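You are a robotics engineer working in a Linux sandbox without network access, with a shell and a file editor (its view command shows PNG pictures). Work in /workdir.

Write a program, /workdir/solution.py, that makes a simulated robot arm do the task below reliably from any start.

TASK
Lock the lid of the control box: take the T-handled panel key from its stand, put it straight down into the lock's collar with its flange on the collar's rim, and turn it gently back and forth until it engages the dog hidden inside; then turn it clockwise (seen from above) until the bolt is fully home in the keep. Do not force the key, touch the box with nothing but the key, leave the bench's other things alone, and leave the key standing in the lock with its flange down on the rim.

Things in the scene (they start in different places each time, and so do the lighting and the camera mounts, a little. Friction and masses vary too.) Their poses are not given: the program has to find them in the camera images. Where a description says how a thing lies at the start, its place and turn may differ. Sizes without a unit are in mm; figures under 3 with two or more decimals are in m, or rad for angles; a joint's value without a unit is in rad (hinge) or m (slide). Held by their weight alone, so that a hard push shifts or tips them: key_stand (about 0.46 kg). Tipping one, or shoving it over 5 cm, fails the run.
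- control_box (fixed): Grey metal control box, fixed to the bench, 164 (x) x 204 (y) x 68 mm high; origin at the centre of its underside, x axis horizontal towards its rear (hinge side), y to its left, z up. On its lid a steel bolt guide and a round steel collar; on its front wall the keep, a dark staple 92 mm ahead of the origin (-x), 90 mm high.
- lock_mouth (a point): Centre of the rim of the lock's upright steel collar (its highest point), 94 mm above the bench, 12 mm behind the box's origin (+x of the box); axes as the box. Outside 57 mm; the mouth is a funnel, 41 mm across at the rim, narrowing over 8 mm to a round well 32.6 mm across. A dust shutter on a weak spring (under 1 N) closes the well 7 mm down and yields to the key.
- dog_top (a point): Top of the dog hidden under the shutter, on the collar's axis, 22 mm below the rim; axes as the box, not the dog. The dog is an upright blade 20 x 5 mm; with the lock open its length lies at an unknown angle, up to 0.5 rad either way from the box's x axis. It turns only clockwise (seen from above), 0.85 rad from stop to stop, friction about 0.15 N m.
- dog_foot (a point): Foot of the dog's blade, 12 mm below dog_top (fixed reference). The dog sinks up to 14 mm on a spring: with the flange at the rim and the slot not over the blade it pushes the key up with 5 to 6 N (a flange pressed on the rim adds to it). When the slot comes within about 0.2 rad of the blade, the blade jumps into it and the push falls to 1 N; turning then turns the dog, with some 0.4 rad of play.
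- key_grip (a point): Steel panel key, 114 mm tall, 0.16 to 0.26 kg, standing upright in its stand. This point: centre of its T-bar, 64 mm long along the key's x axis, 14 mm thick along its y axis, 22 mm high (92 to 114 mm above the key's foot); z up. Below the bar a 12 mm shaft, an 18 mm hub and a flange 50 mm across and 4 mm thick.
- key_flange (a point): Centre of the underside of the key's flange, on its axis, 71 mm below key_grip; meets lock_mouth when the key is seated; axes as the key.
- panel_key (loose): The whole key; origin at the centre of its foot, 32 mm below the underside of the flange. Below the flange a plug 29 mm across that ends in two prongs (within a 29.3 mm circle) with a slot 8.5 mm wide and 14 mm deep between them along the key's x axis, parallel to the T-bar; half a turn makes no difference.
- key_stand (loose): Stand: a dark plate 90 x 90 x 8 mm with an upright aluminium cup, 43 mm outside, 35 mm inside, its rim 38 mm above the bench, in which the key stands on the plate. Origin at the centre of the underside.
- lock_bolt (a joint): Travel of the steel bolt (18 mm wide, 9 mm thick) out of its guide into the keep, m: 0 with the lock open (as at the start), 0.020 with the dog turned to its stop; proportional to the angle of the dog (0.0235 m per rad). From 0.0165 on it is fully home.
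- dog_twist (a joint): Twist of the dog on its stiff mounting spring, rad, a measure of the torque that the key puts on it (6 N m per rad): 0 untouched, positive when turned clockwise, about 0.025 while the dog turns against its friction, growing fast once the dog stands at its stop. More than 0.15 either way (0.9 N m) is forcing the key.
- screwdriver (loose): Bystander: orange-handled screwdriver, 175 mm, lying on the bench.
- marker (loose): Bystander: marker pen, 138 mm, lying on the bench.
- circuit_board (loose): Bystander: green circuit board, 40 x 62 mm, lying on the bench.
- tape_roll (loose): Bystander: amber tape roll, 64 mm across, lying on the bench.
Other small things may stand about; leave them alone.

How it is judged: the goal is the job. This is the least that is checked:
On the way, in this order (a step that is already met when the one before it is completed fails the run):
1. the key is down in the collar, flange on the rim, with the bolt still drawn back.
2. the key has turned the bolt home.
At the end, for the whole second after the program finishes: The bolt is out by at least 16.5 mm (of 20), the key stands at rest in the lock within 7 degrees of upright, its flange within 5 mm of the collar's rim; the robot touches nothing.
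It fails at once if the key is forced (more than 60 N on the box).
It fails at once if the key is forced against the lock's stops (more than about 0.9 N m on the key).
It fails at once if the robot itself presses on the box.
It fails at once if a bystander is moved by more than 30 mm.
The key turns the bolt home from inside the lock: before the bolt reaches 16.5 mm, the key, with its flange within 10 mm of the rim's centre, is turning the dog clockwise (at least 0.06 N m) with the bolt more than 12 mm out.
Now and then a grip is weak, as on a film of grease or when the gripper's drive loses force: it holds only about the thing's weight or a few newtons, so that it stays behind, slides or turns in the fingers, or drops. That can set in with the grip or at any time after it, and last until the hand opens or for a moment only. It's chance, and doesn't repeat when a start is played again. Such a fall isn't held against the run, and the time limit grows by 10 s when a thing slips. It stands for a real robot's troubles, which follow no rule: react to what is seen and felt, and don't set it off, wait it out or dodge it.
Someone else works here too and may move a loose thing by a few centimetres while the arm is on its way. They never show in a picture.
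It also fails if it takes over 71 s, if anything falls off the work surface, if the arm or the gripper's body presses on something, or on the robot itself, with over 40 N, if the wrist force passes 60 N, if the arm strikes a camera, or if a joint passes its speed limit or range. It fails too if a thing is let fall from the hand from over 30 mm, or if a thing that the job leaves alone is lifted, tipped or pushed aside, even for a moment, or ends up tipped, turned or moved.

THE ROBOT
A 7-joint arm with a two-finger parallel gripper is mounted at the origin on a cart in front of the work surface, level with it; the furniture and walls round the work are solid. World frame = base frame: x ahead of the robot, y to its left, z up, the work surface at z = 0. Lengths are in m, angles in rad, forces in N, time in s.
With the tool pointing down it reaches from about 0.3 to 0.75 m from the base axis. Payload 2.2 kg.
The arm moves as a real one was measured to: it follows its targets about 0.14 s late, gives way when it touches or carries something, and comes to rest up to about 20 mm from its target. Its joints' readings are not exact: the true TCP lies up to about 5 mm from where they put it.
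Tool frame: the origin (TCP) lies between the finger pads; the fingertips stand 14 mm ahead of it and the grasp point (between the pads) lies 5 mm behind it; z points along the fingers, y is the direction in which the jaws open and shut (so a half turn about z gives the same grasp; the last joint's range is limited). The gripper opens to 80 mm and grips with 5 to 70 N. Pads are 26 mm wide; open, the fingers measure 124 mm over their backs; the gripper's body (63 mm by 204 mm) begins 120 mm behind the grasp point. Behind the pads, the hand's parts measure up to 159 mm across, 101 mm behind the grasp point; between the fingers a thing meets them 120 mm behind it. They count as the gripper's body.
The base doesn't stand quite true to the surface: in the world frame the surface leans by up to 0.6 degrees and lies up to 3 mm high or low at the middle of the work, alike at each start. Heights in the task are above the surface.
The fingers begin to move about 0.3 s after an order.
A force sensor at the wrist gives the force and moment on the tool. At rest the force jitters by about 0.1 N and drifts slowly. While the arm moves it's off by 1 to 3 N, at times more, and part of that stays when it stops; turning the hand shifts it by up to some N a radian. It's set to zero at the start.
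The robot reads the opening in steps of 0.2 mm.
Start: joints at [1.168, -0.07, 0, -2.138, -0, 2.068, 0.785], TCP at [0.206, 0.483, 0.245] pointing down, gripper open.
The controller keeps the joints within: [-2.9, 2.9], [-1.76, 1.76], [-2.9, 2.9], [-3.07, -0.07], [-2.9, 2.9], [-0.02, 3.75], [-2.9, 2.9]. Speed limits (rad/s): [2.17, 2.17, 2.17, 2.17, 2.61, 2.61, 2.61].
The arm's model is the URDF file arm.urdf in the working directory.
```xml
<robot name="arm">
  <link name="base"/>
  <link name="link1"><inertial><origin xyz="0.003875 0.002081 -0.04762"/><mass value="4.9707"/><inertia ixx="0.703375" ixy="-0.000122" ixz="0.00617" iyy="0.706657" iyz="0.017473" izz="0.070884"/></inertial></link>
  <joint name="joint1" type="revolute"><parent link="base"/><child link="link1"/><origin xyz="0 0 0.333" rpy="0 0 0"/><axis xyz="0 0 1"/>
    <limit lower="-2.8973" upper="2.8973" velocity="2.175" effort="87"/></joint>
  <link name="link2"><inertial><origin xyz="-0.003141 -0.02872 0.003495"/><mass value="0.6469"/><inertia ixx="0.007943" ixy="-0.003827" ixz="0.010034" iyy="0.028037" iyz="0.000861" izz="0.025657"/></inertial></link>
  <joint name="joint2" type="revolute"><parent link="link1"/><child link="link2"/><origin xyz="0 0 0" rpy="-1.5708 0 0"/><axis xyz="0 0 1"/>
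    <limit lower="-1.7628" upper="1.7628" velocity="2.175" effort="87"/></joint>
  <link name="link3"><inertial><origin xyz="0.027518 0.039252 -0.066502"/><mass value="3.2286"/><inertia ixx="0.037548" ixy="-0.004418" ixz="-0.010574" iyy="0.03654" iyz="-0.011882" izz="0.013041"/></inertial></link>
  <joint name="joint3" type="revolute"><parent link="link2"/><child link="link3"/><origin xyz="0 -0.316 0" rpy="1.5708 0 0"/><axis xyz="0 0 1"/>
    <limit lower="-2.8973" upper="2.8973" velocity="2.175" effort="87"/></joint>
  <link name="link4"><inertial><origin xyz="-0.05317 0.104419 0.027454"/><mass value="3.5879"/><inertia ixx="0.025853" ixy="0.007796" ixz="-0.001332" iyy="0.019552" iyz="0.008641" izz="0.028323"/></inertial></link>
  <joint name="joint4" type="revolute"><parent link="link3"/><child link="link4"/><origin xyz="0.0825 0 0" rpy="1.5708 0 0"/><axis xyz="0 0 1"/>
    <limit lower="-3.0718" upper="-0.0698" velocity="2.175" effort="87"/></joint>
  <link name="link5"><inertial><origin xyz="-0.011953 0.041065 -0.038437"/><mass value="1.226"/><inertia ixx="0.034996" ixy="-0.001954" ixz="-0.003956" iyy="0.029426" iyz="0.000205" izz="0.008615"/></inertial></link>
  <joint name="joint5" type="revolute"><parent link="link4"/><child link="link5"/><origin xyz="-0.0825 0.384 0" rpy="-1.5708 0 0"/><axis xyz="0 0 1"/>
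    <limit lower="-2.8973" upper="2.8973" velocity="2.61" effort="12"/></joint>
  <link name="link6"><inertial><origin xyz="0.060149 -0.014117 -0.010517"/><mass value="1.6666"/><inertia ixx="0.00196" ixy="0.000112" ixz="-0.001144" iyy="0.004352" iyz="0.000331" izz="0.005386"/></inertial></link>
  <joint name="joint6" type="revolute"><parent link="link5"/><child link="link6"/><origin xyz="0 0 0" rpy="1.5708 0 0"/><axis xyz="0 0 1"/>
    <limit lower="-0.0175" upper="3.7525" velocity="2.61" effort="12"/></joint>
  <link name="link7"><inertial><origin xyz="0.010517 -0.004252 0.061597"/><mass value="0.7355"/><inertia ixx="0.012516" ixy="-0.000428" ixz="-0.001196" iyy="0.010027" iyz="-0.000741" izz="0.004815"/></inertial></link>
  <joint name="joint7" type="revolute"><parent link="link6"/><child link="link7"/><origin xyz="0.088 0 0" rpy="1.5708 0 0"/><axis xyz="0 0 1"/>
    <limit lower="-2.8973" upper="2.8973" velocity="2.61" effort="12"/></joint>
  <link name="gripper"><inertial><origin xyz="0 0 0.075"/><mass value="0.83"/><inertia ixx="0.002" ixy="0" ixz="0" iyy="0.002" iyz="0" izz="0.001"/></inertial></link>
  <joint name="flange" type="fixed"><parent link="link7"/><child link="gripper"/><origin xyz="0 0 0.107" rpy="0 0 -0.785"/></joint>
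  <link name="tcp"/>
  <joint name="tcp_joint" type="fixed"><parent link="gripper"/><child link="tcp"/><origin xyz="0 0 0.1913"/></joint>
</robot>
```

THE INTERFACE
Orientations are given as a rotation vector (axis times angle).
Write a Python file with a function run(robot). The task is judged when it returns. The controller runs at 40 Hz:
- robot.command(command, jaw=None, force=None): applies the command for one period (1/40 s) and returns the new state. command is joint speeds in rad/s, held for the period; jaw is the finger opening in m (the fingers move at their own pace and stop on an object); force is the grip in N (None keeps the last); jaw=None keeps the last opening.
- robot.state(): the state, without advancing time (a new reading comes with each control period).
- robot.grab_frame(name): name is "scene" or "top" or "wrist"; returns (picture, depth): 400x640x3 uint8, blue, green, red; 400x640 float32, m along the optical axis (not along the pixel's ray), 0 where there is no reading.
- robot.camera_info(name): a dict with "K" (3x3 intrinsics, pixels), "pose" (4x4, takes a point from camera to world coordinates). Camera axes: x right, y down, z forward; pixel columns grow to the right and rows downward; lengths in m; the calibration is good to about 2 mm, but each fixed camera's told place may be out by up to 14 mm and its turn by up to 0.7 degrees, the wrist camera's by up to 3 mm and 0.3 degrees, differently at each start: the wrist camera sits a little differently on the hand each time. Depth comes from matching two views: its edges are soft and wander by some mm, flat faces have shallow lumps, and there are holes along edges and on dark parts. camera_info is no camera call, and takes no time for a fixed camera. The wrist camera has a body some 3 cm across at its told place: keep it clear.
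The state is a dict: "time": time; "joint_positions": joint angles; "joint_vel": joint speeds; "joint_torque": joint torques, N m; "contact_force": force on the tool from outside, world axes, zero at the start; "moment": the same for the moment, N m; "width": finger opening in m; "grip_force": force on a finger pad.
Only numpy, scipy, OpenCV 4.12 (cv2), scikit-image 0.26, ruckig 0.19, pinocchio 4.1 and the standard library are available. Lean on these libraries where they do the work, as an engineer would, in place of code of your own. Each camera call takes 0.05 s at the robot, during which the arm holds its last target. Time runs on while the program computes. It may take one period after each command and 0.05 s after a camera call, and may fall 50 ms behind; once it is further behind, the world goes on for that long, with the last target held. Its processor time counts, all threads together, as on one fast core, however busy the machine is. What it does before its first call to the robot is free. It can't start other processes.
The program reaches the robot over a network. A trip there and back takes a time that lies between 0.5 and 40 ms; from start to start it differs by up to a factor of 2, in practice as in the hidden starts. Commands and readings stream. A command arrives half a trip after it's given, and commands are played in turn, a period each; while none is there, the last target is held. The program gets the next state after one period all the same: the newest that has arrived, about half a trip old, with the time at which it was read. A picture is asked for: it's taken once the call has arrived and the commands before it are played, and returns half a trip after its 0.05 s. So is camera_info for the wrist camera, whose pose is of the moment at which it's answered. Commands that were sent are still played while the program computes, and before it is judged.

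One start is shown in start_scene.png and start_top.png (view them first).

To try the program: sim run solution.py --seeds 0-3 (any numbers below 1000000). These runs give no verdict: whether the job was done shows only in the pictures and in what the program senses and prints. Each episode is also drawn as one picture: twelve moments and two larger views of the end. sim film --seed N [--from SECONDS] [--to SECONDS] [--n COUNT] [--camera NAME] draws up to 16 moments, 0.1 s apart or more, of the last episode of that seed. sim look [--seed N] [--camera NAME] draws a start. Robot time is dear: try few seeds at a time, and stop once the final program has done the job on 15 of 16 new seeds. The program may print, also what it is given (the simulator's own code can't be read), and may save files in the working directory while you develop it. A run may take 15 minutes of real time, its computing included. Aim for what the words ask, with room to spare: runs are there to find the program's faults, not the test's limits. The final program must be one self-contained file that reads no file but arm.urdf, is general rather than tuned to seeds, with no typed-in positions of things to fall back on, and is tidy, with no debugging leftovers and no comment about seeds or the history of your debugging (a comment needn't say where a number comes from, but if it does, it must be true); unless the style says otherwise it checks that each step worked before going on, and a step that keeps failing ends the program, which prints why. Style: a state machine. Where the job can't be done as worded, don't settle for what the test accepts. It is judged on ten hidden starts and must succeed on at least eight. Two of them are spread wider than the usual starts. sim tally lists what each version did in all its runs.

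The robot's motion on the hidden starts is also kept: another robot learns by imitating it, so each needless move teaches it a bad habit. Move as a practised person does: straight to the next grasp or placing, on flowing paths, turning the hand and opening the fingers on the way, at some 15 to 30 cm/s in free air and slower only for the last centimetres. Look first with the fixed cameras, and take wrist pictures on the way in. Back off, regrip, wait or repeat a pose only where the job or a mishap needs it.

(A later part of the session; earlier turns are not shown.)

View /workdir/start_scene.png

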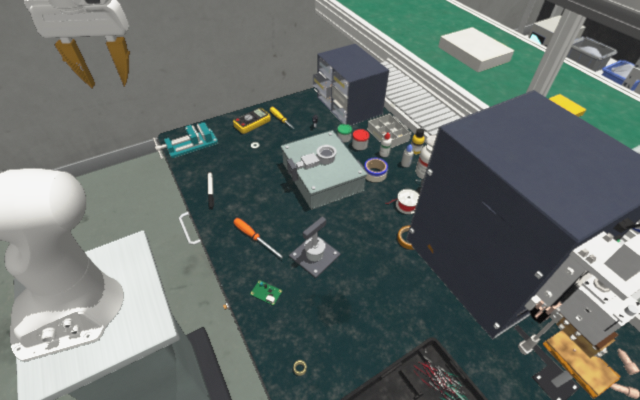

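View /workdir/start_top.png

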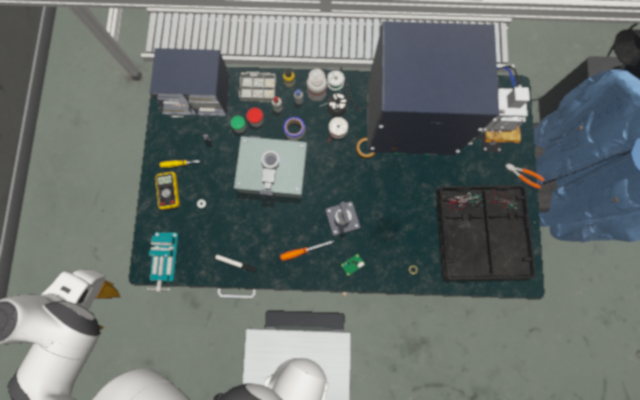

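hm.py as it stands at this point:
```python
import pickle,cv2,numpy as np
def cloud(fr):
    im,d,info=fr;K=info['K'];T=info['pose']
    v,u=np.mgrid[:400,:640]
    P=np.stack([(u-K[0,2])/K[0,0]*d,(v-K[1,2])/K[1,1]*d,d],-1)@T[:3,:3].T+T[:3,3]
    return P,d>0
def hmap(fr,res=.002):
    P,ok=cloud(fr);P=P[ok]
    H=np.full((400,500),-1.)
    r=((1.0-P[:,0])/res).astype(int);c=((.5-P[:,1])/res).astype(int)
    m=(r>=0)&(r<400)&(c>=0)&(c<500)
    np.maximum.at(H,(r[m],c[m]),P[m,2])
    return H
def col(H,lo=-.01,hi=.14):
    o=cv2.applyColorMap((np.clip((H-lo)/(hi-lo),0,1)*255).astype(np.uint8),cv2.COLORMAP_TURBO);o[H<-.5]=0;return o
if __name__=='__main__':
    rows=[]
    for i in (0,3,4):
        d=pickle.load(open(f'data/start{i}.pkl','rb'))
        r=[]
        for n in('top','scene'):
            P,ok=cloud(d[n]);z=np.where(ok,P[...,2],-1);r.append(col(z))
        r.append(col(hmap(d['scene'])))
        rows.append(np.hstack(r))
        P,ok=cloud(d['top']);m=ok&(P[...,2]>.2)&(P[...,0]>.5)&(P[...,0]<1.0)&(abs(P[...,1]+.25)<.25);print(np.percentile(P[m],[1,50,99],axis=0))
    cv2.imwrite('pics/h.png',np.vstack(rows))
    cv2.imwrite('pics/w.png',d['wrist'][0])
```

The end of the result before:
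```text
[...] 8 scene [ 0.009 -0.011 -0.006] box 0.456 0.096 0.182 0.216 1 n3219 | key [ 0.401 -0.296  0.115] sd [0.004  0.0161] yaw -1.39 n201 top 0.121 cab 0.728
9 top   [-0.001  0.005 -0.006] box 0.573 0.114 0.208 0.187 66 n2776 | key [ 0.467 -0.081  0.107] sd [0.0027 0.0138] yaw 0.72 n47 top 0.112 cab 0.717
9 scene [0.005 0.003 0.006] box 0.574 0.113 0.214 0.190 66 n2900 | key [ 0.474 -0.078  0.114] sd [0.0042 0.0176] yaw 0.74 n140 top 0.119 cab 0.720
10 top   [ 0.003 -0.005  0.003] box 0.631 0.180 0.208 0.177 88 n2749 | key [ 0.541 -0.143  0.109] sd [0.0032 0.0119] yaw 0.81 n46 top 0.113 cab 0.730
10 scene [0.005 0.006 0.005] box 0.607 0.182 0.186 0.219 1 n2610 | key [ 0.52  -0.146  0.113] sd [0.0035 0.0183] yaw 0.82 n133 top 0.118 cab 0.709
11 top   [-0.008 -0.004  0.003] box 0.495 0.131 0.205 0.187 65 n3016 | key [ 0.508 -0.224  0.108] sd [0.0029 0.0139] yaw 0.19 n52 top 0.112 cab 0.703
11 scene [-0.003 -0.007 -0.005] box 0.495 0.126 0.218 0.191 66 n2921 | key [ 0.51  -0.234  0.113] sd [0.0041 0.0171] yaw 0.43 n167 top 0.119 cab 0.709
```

```bash
cd /workdir; cat > exp1.py <<'E'
import numpy as np, pickle, pinocchio as pin, ruckig
from scipy.spatial.transform import Rotation as Rot
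M=pin.buildModelFromUrdf('arm.urdf');D=M.createData();F=M.getFrameId('tcp');DT=.025
def fk(q):
    pin.framesForwardKinematics(M,D,q);return D.oMf[F].homogeneous.copy()
def pose(x):
    T=np.eye(4);T[:3,3]=x[:3];T[:3,:3]=Rot.from_euler('ZX',[x[3],np.pi]).as_matrix();return T
def ik(T,q):
    for _ in range(3):
        C=fk(q);e=np.r_[T[:3,3]-C[:3,3],pin.log3(T[:3,:3]@C[:3,:3].T)]
        J=pin.computeFrameJacobian(M,D,q,F,pin.LOCAL_WORLD_ALIGNED);Ji=np.linalg.pinv(J)
        n=np.zeros(7);n[2]=-.1*q[2]
        q=q+Ji@e+n-Ji@J@n
    return q
def run(robot):
    log=[];pics=[]
    s=robot.state();q=s['joint_positions'].copy();T=fk(q)
    ci=robot.camera_info('wrist');print(np.linalg.inv(T)@ci['pose'])
    x=np.r_[T[:3,3],np.arctan2(T[1,0],T[0,0])]
    otg=ruckig.Ruckig(4,DT);inp=ruckig.InputParameter(4);out=ruckig.OutputParameter(4)
    inp.current_position=x;inp.max_acceleration=[.6,.6,.6,3];inp.max_jerk=[4,4,4,20]
    st=dict(q=q,s=s)
    def step(x,jaw=None,force=None):
        qn=ik(pose(x),st['q']);s=robot.command((qn-st['q'])/DT,jaw=jaw,force=force);st['q']=qn;st['s']=s
        log.append(dict(s,qt=qn.copy()))
    def pic():
        t0=robot.state()['time'];f=robot.grab_frame('wrist');s1=robot.state();c=robot.camera_info('wrist');s2=robot.state()
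        pics.append((f[0],f[1],c,t0,s1,s2,len(log)));print('pic',t0,s1['time'],s2['time'])
    def go(g,v=.25,hold=0,shots=(),jaw=None):
        inp.target_position=g;inp.max_velocity=[v,v,v,1.2];k=0
        while True:
            r=otg.update(inp,out);out.pass_to_input(inp);step(np.array(out.new_position),jaw);k+=1
            if k in shots:pic()
            if r!=ruckig.Result.Working:break
        for _ in range(hold):step(np.array(g),jaw)
        if hold:
            E=fk(st['s']['joint_positions']);print(st['s']['time'],'err',((E[:3,3]-g[:3])*1e3).round(1),(st['s']['joint_positions']-st['q']).round(4),st['s']['contact_force'].round(2),st['s']['moment'].round(3));pic()
    go([.60,.043,.22,0.],hold=30,shots=(50,60,70,80))
    go([.61,.043,.2,0.],hold=20)
    go([.446,-.158,.22,-.63],hold=30,shots=(20,30,40))
    go([.446,-.158,.17,-.63],hold=20,jaw=.05)
    go([.456,-.158,.17,-.63],v=.01,hold=10)
    go([.446,-.148,.17,-.63],v=.01,hold=10)
    go([.446,-.148,.17,-1.2],hold=20)
    go([.446,-.148,.17,0.3],hold=20)
    pickle.dump((log,pics),open('data/exp1.pkl','wb'))
E
sim run exp1.py --seeds 0; python3 -c "import matplotlib"
```

```text
seed 0: ran (16.3 s, 0.06 s of it while the program computed)
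  peaks (forces smoothed over 0.04 s; joint_speed as a share of its limit): {'wrist_N': 1.56, 'joint_speed': 0.46}
  printed:
    [[-6.91248370e-04 -9.71611285e-01 -2.36581981e-01  6.87730829e-02]
     [ 9.99999613e-01 -5.42785791e-04 -6.92661809e-04  1.37669655e-03]
     [ 5.44584692e-04 -2.36582369e-01  9.71611284e-01 -1.71155787e-01]
     [ 0.00000000e+00  0.00000000e+00  0.00000000e+00  1.00000000e+00]]
    pic 1.25 1.3083 1.3083
    pic 1.5583 1.6083 1.6083
    pic 1.8583 1.9167 1.9167
    pic 2.1667 2.2167 2.2167
    3.2917 err [-1.  -1.6 -4.4] [ 0.0166 -0.0058 -0.0187 -0.0216 -0.      0.0237 -0.0193] [ 4.89 -4.71 -0.1 ] [-0.085 -0.15  -0.06 ]
    pic 3.2917 3.35 3.35
    4.4 err [-5.8 -2.  -2.8] [ 0.0163 -0.0077 -0.0184 -0.0165  0.      0.     -0.0181] [ 4.68 -4.65 -0.02] [-0.086 -0.176 -0.058]
    pic 4.4 4.45 4.45
    pic 4.95 5.0083 5.0083
    pic 5.2583 5.3083 5.3083
    pic 5.5583 5.6167 5.6167
    6.7417 err [ 3.5 -0.8 -4.4] [ 0.018   0.0316 -0.0181  0.0262  0.     -0.0146 -0.0175] [ 4.62 -8.47 -0.11] [-0.206 -0.209 -0.086]
    pic 6.7417 6.7917 6.7917
    8.0417 err [-1.8  1.  -1.8] [ 0.0177  0.0065 -0.0179  0.0053  0.     -0.012  -0.0175] [ 4.62 -8.4  -0.15] [-0.193 -0.205 -0.092]
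    pic 8.0417 8.1 8.1
    9.475 err [-6.9  1.5 -1.1] [ 0.0109 -0.0129 -0.0133 -0.016  -0.     -0.0043 -0.0199] [ 4.82 -8.61 -0.  ] [-0.193 -0.191 -0.092]
    pic 9.475 9.525 9.525
    10.9 err [ 1.9 -3.9 -3.6] [-0.0022  0.024  -0.0046  0.0198 -0.     -0.009  -0.0225] [ 4.71 -8.51  0.28] [-0.2   -0.2   -0.087]
    pic 10.9 10.9583 10.9583
    12.5083 err [ 2.5 -2.  -3.6] [-0.0022  0.024  -0.0001  0.0198 -0.     -0.009  -0.0201] [  2.4  -11.18  -0.18] [-0.282 -0.166 -0.109]
    pic 12.5083 12.5583 12.5583
    14.8833 err [ 2.6 -1.9 -3.6] [-0.0024  0.024   0.0002  0.0198  0.     -0.009   0.0115] [ 4.16 -3.27 -0.23] [-0.08  -0.146 -0.042]
    pic 14.8833 14.9417 14.9417
seed 0 drawn, picture: /workdir/pics/film_13_0.png
1 run
Traceback (most recent call last):
  File "<string>", line 1, in <module>
    import matplotlib
ModuleNotFoundError: No module named 'matplotlib'
```

```bash
cd /workdir; cat > plot.py <<'E'
import cv2,numpy as np
COL=[(200,0,0),(0,150,0),(0,0,220),(0,160,200),(200,0,200),(180,160,0),(0,0,0)]
def plot(t,panels,fn,W=1500,H=210):
    t=np.asarray(t);out=[]
    for name,Y in panels:
        Y=np.asarray(Y,float).reshape(len(t),-1);im=np.full((H,W,3),255,np.uint8);lo,hi=np.nanmin(Y),np.nanmax(Y)+1e-9
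        X=60+(t-t[0])/(t[-1]-t[0])*(W-70)
        for s in np.arange(np.ceil(t[0]),t[-1],1):
            x=int(np.interp(s,t,X));cv2.line(im,(x,0),(x,H),(225,)*3);cv2.putText(im,f'{s:.0f}',(x,H-2),0,.4,(0,0,0))
        for v in list(np.linspace(lo,hi,5))+([0] if lo<0<hi else []):
            y=int(H-12-(v-lo)/(hi-lo)*(H-24));cv2.line(im,(60,y),(W,y),(225,)*3 if v else (150,)*3);cv2.putText(im,f'{v:.3g}',(0,y+4),0,.4,(0,0,0))
        for k in range(Y.shape[1]):
            cv2.polylines(im,[np.c_[X,H-12-(Y[:,k]-lo)/(hi-lo)*(H-24)].astype(np.int32)],False,COL[k%7],1,cv2.LINE_AA)
        cv2.putText(im,name,(70,14),0,.5,(0,0,0));out.append(im)
    cv2.imwrite(fn,np.vstack(out))
E
cat > a1.py <<'E'
import pickle,numpy as np,cv2
from plot import plot
from exp1 import *
from hm import *
log,pics=pickle.load(open('data/exp1.pkl','rb'))
g=lambda k:np.array([l[k] for l in log])
t=g('time');q=g('joint_positions');qt=g('qt')
P=np.array([fk(a)[:3,3] for a in q]);Pt=np.array([fk(a)[:3,3] for a in qt])
grav=np.array([pin.computeGeneralizedGravity(M,D,a).copy() for a in q])
plot(t,[('qt-q  b g r orange magenta teal black',qt-q),('vt',np.gradient(qt,axis=0)/.025),('v',g('joint_vel')),('Pt-P',Pt-P),('F',g('contact_force')),('M',g('moment')),('tau-g',g('joint_torque')-grav)],'pics/p.png')
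ims=[]
for p in pics[:12]:
    ims.append(p[0]);print(np.round((np.linalg.inv(fk(p[5]['joint_positions']))@p[2]['pose'])[:3,3],4))
cv2.imwrite('pics/w.png',np.vstack([np.hstack(ims[i:i+3]) for i in range(0,12,3)]))
E
python3 a1.py
```

View /workdir/pics/p.png

View /workdir/pics/w.png

```text
[ 0.0688  0.0014 -0.1712]
[ 0.0688  0.0014 -0.1712]
[ 0.0688  0.0014 -0.1712]
[ 0.0688  0.0014 -0.1712]
[ 0.0688  0.0014 -0.1712]
[ 0.0688  0.0014 -0.1712]
[ 0.0688  0.0014 -0.1712]
[ 0.0688  0.0014 -0.1712]
[ 0.0688  0.0014 -0.1712]
[ 0.0688  0.0014 -0.1712]
[ 0.0688  0.0014 -0.1712]
[ 0.0688  0.0014 -0.1712]
```

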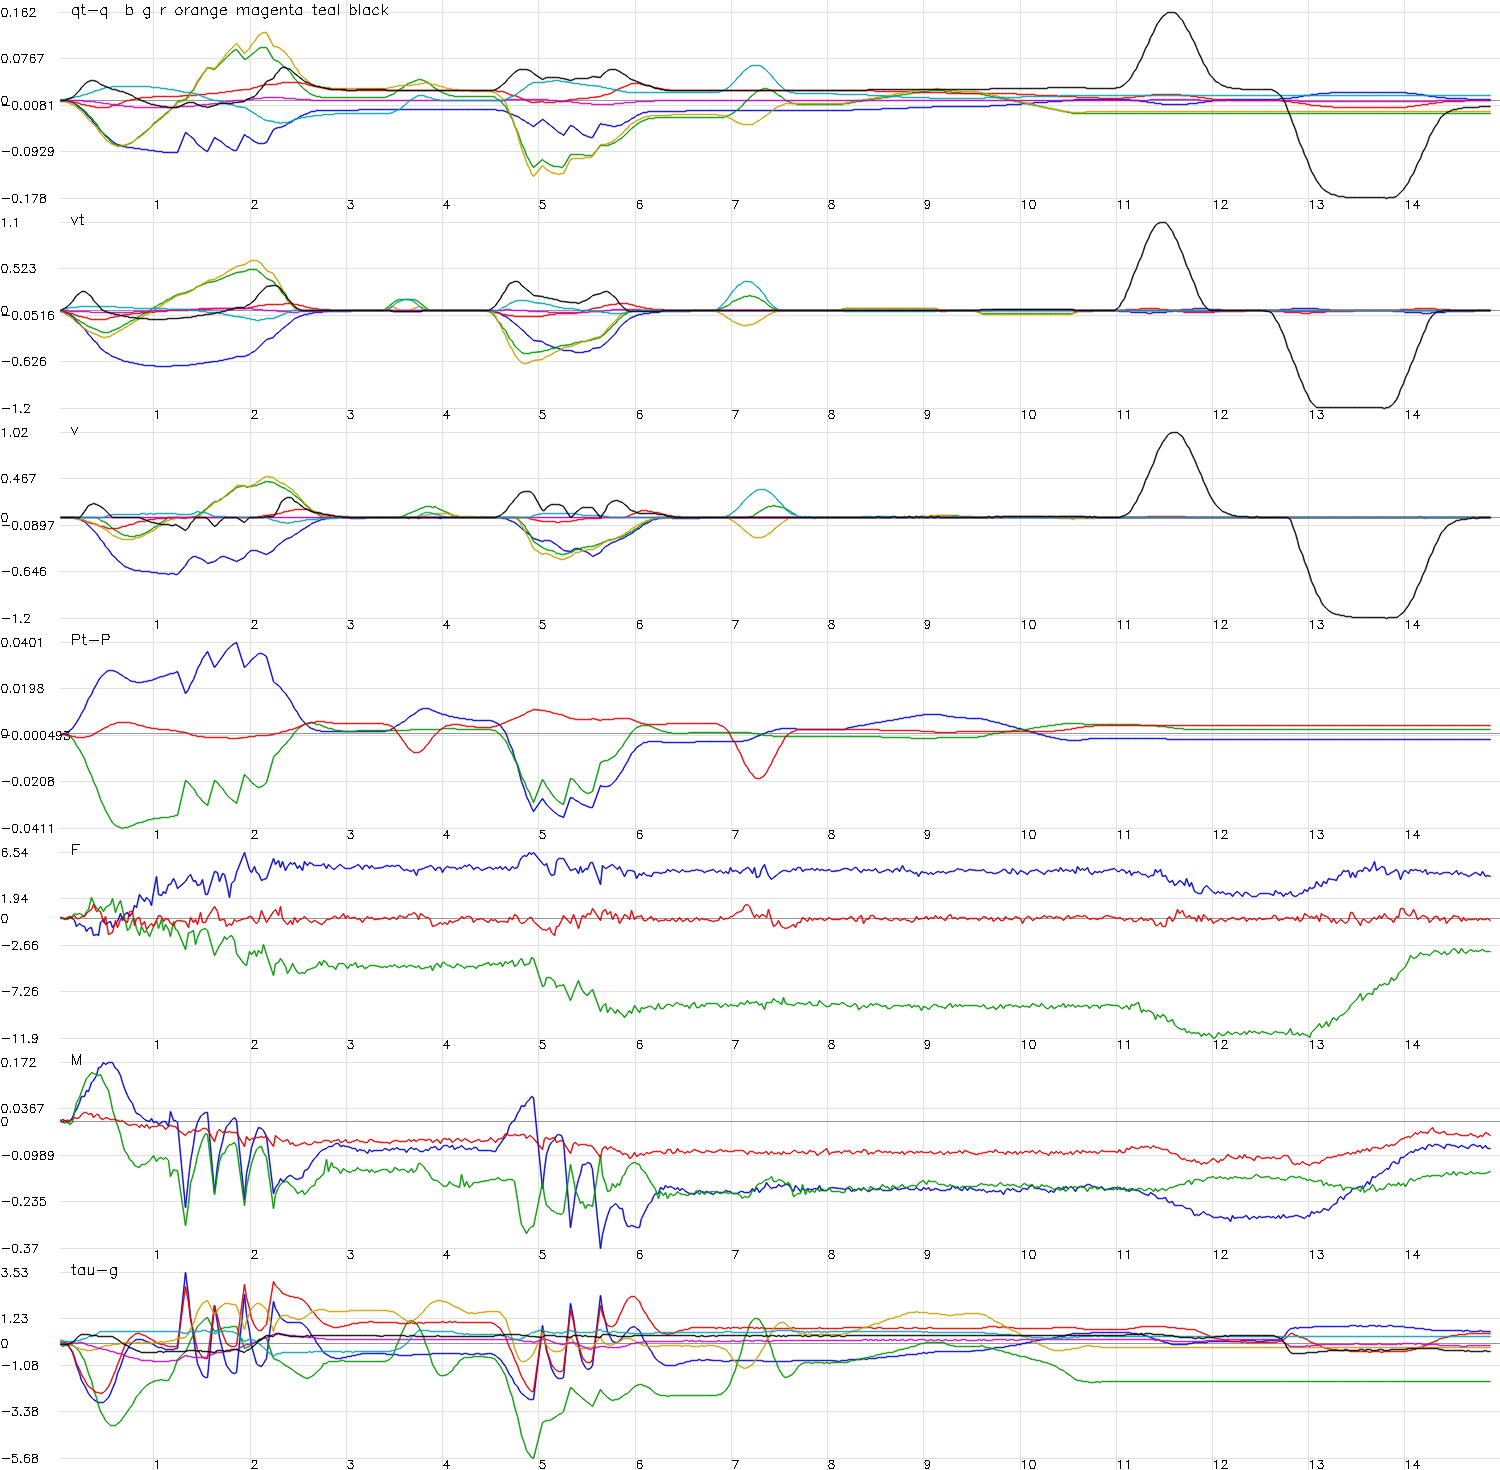

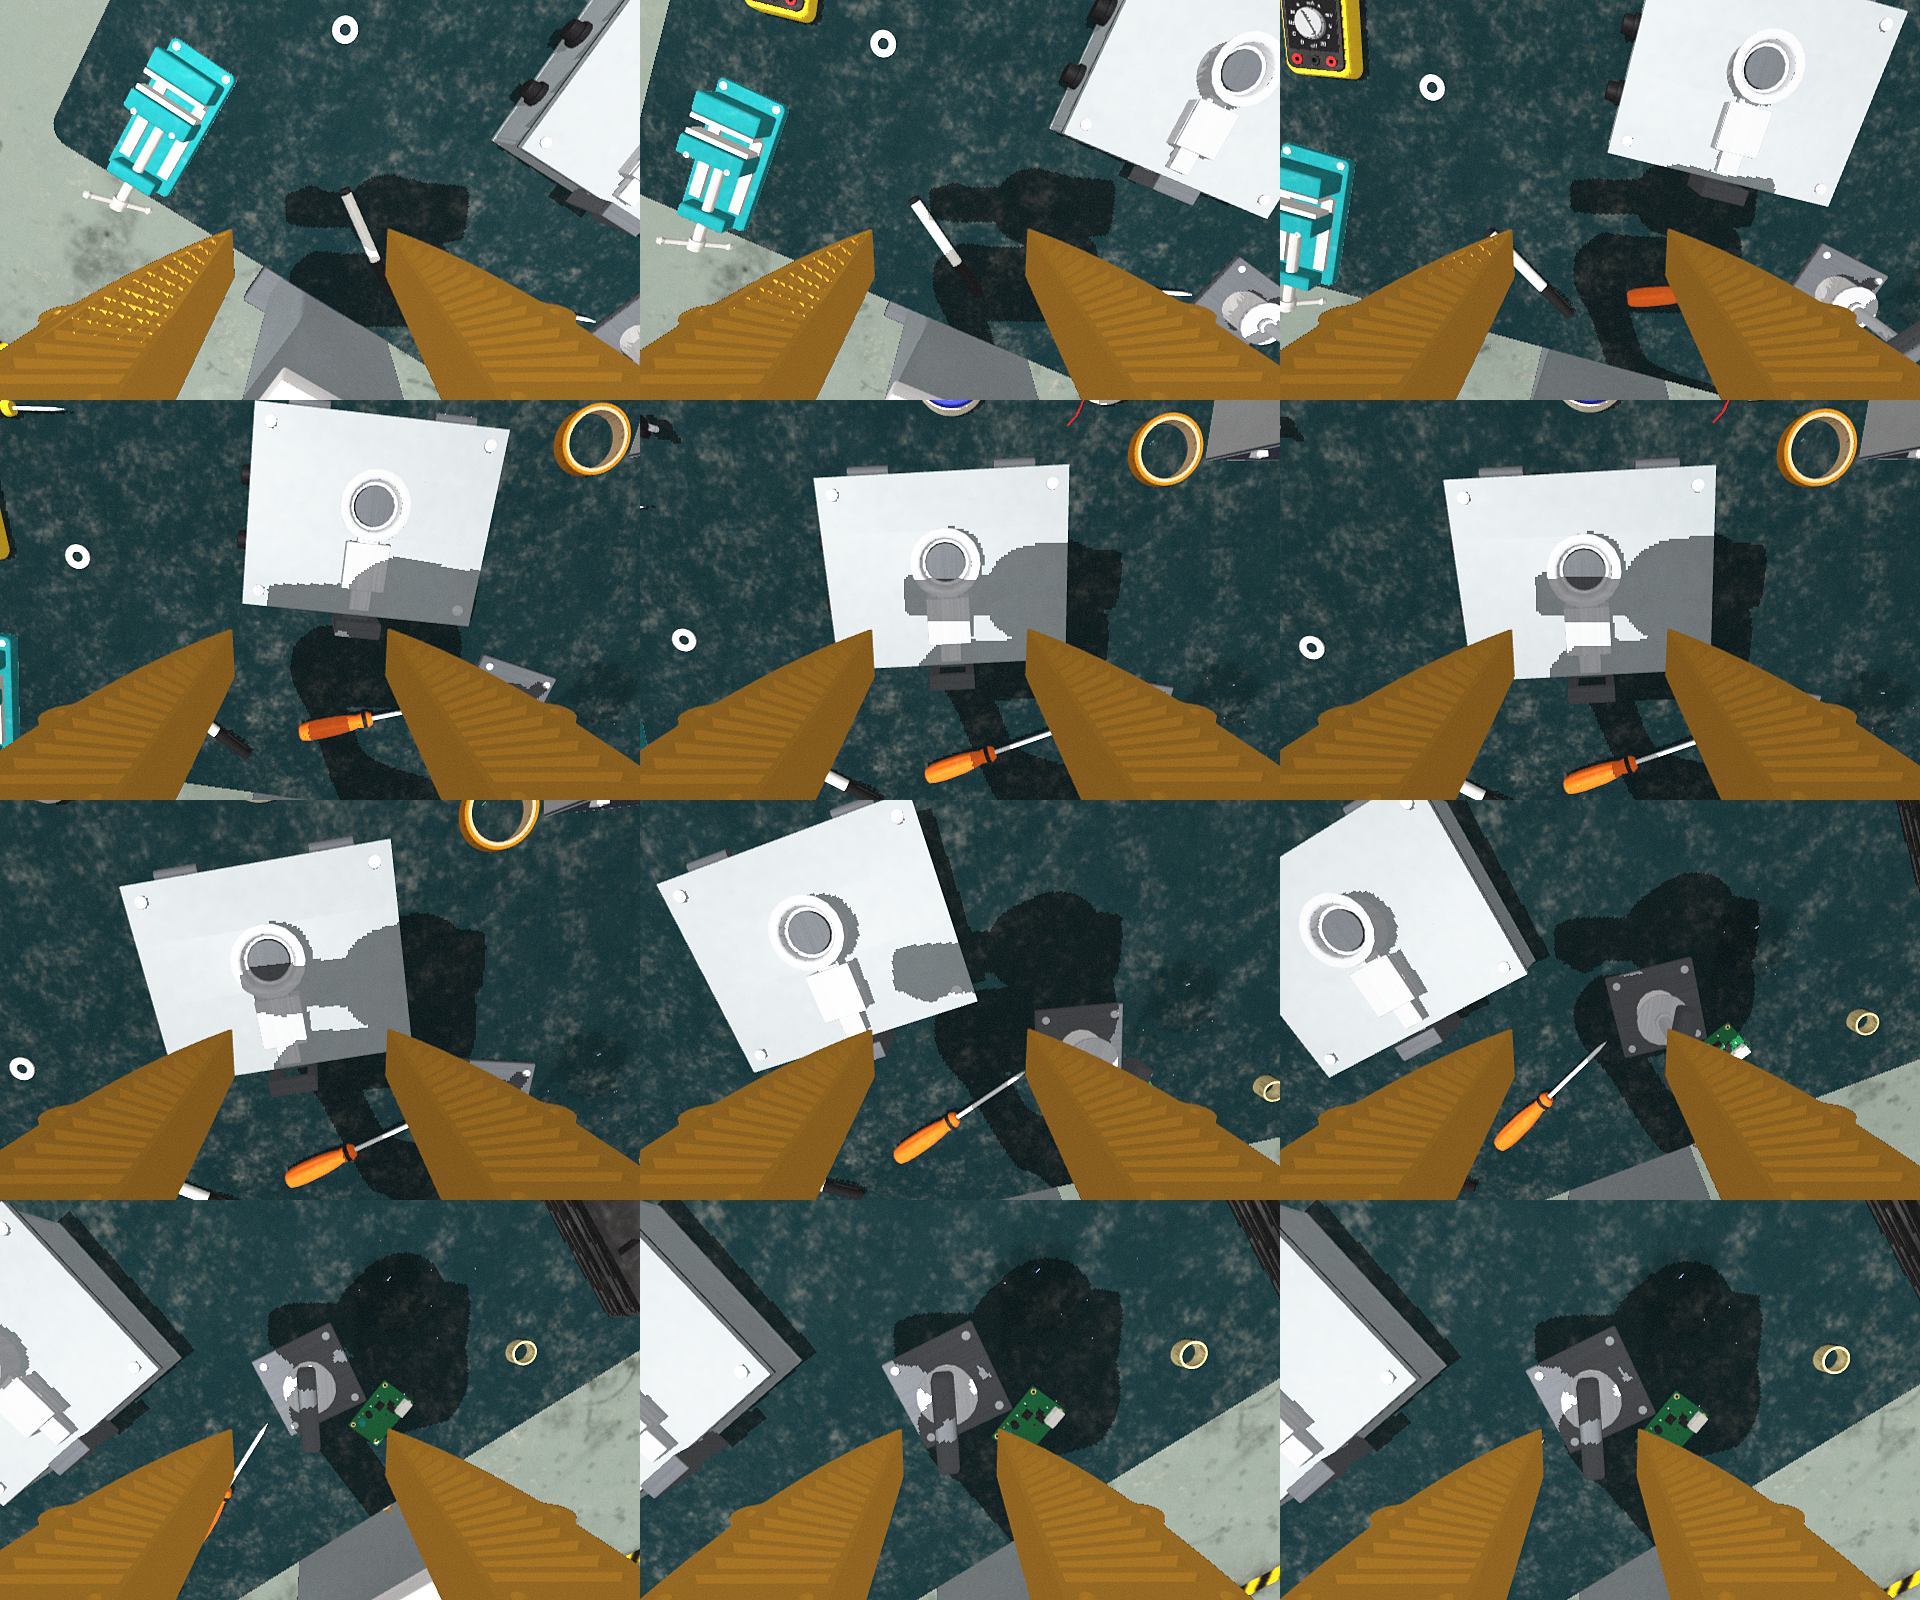

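```bash
cd /workdir; cat > a2.py <<'E'
import pickle,numpy as np,cv2
from plot import plot
from exp1 import *
from hm import *
np.set_printoptions(precision=3,suppress=True,linewidth=160)
log,pics=pickle.load(open('data/exp1.pkl','rb'))
g=lambda k:np.array([l[k] for l in log])
t=g('time');q=g('joint_positions');qt=g('qt');v=g('joint_vel')
tau=g('joint_torque')-np.array([pin.computeGeneralizedGravity(M,D,a).copy() for a in q])
print(np.diff(t)[:10])
for lag in(0,1,2):
  A=[];b=[];idx=[]
  for i in range(3,len(t)):
    if t[i]-t[i-3]>.08:continue
    J=pin.computeFrameJacobian(M,D,q[i],F,pin.LOCAL_WORLD_ALIGNED);e=qt[i-lag]-q[i]
    A.append(np.c_[np.diag(e),J[:3].T@J[:3]@e,J[3:].T@J[3:]@e,-np.diag(v[i]),-J[:3].T@J[:3]@v[i],-J[3:].T@J[3:]@v[i]]);b.append(tau[i])
  A=np.vstack(A);b=np.hstack(b);c=np.linalg.lstsq(A,b,rcond=None)[0];print(lag,c,(A@c-b).reshape(-1,7).std(0))
for j in range(7):
    m=abs(v[:,j])>.03
    if m.sum()>10:print(j,np.linalg.lstsq(np.c_[np.sign(v[m,j]),v[m,j],np.ones(m.sum())],(tau-np.array([pin.crba(M,D,a)@b for a,b in zip(q,np.gradient(v,t,axis=0))]))[m,j],rcond=None)[0])
ims=[]
for k in(2,3,4,9,10,11):
    p=pics[k];P,ok=cloud(p[:3]);z=np.where(ok,P[...,2],-1);ims.append(col(z,-.01,.135))
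cv2.imwrite('pics/w.png',np.vstack([np.hstack(ims[i:i+3]) for i in range(0,6,3)]))
a=pics[10][0][120:300,220:400];b=ims[4][120:300,220:400];c=pics[3][0][30:210,290:470];d=ims[1][30:210,290:470]
cv2.imwrite('pics/z.png',cv2.resize(np.vstack([np.hstack([a,b]),np.hstack([c,d])]),None,fx=4,fy=4,interpolation=cv2.INTER_NEAREST))
E
python3 a2.py
```

View /workdir/pics/w.png

View /workdir/pics/z.png

```text
[0.025 0.025 0.025 0.025 0.025 0.025 0.025 0.025 0.025 0.025]
0 [ 36.65   54.934  53.357  15.254  18.503  34.651   8.379 287.072  11.14    5.616   9.896   4.732   3.937  -2.853   5.473   1.026  33.94    1.623] [0.146 0.195 0.136 0.263 0.137 0.219 0.085]
1 [ 37.81   55.745  53.541  17.434  16.967  36.707   8.378 327.506  12.069   4.723   8.921   3.258   4.467  -3.282   4.981   0.825  30.647   1.465] [0.165 0.131 0.144 0.204 0.125 0.254 0.06 ]
2 [ 38.244  56.582  52.766  18.556  17.01   38.193   7.986 350.866  12.007   3.662   7.805   1.242   4.505  -3.054   4.147   0.578  23.858   1.151] [0.275 0.201 0.23  0.194 0.114 0.275 0.092]
0 [ 0.308 -0.68  -0.308]
1 [ 1.333  0.416 -1.571]
2 [ 0.501 -0.957  0.46 ]
3 [0.807 0.043 0.655]
5 [0.494 0.073 0.057]
6 [ 0.392 -0.053 -0.005]
```

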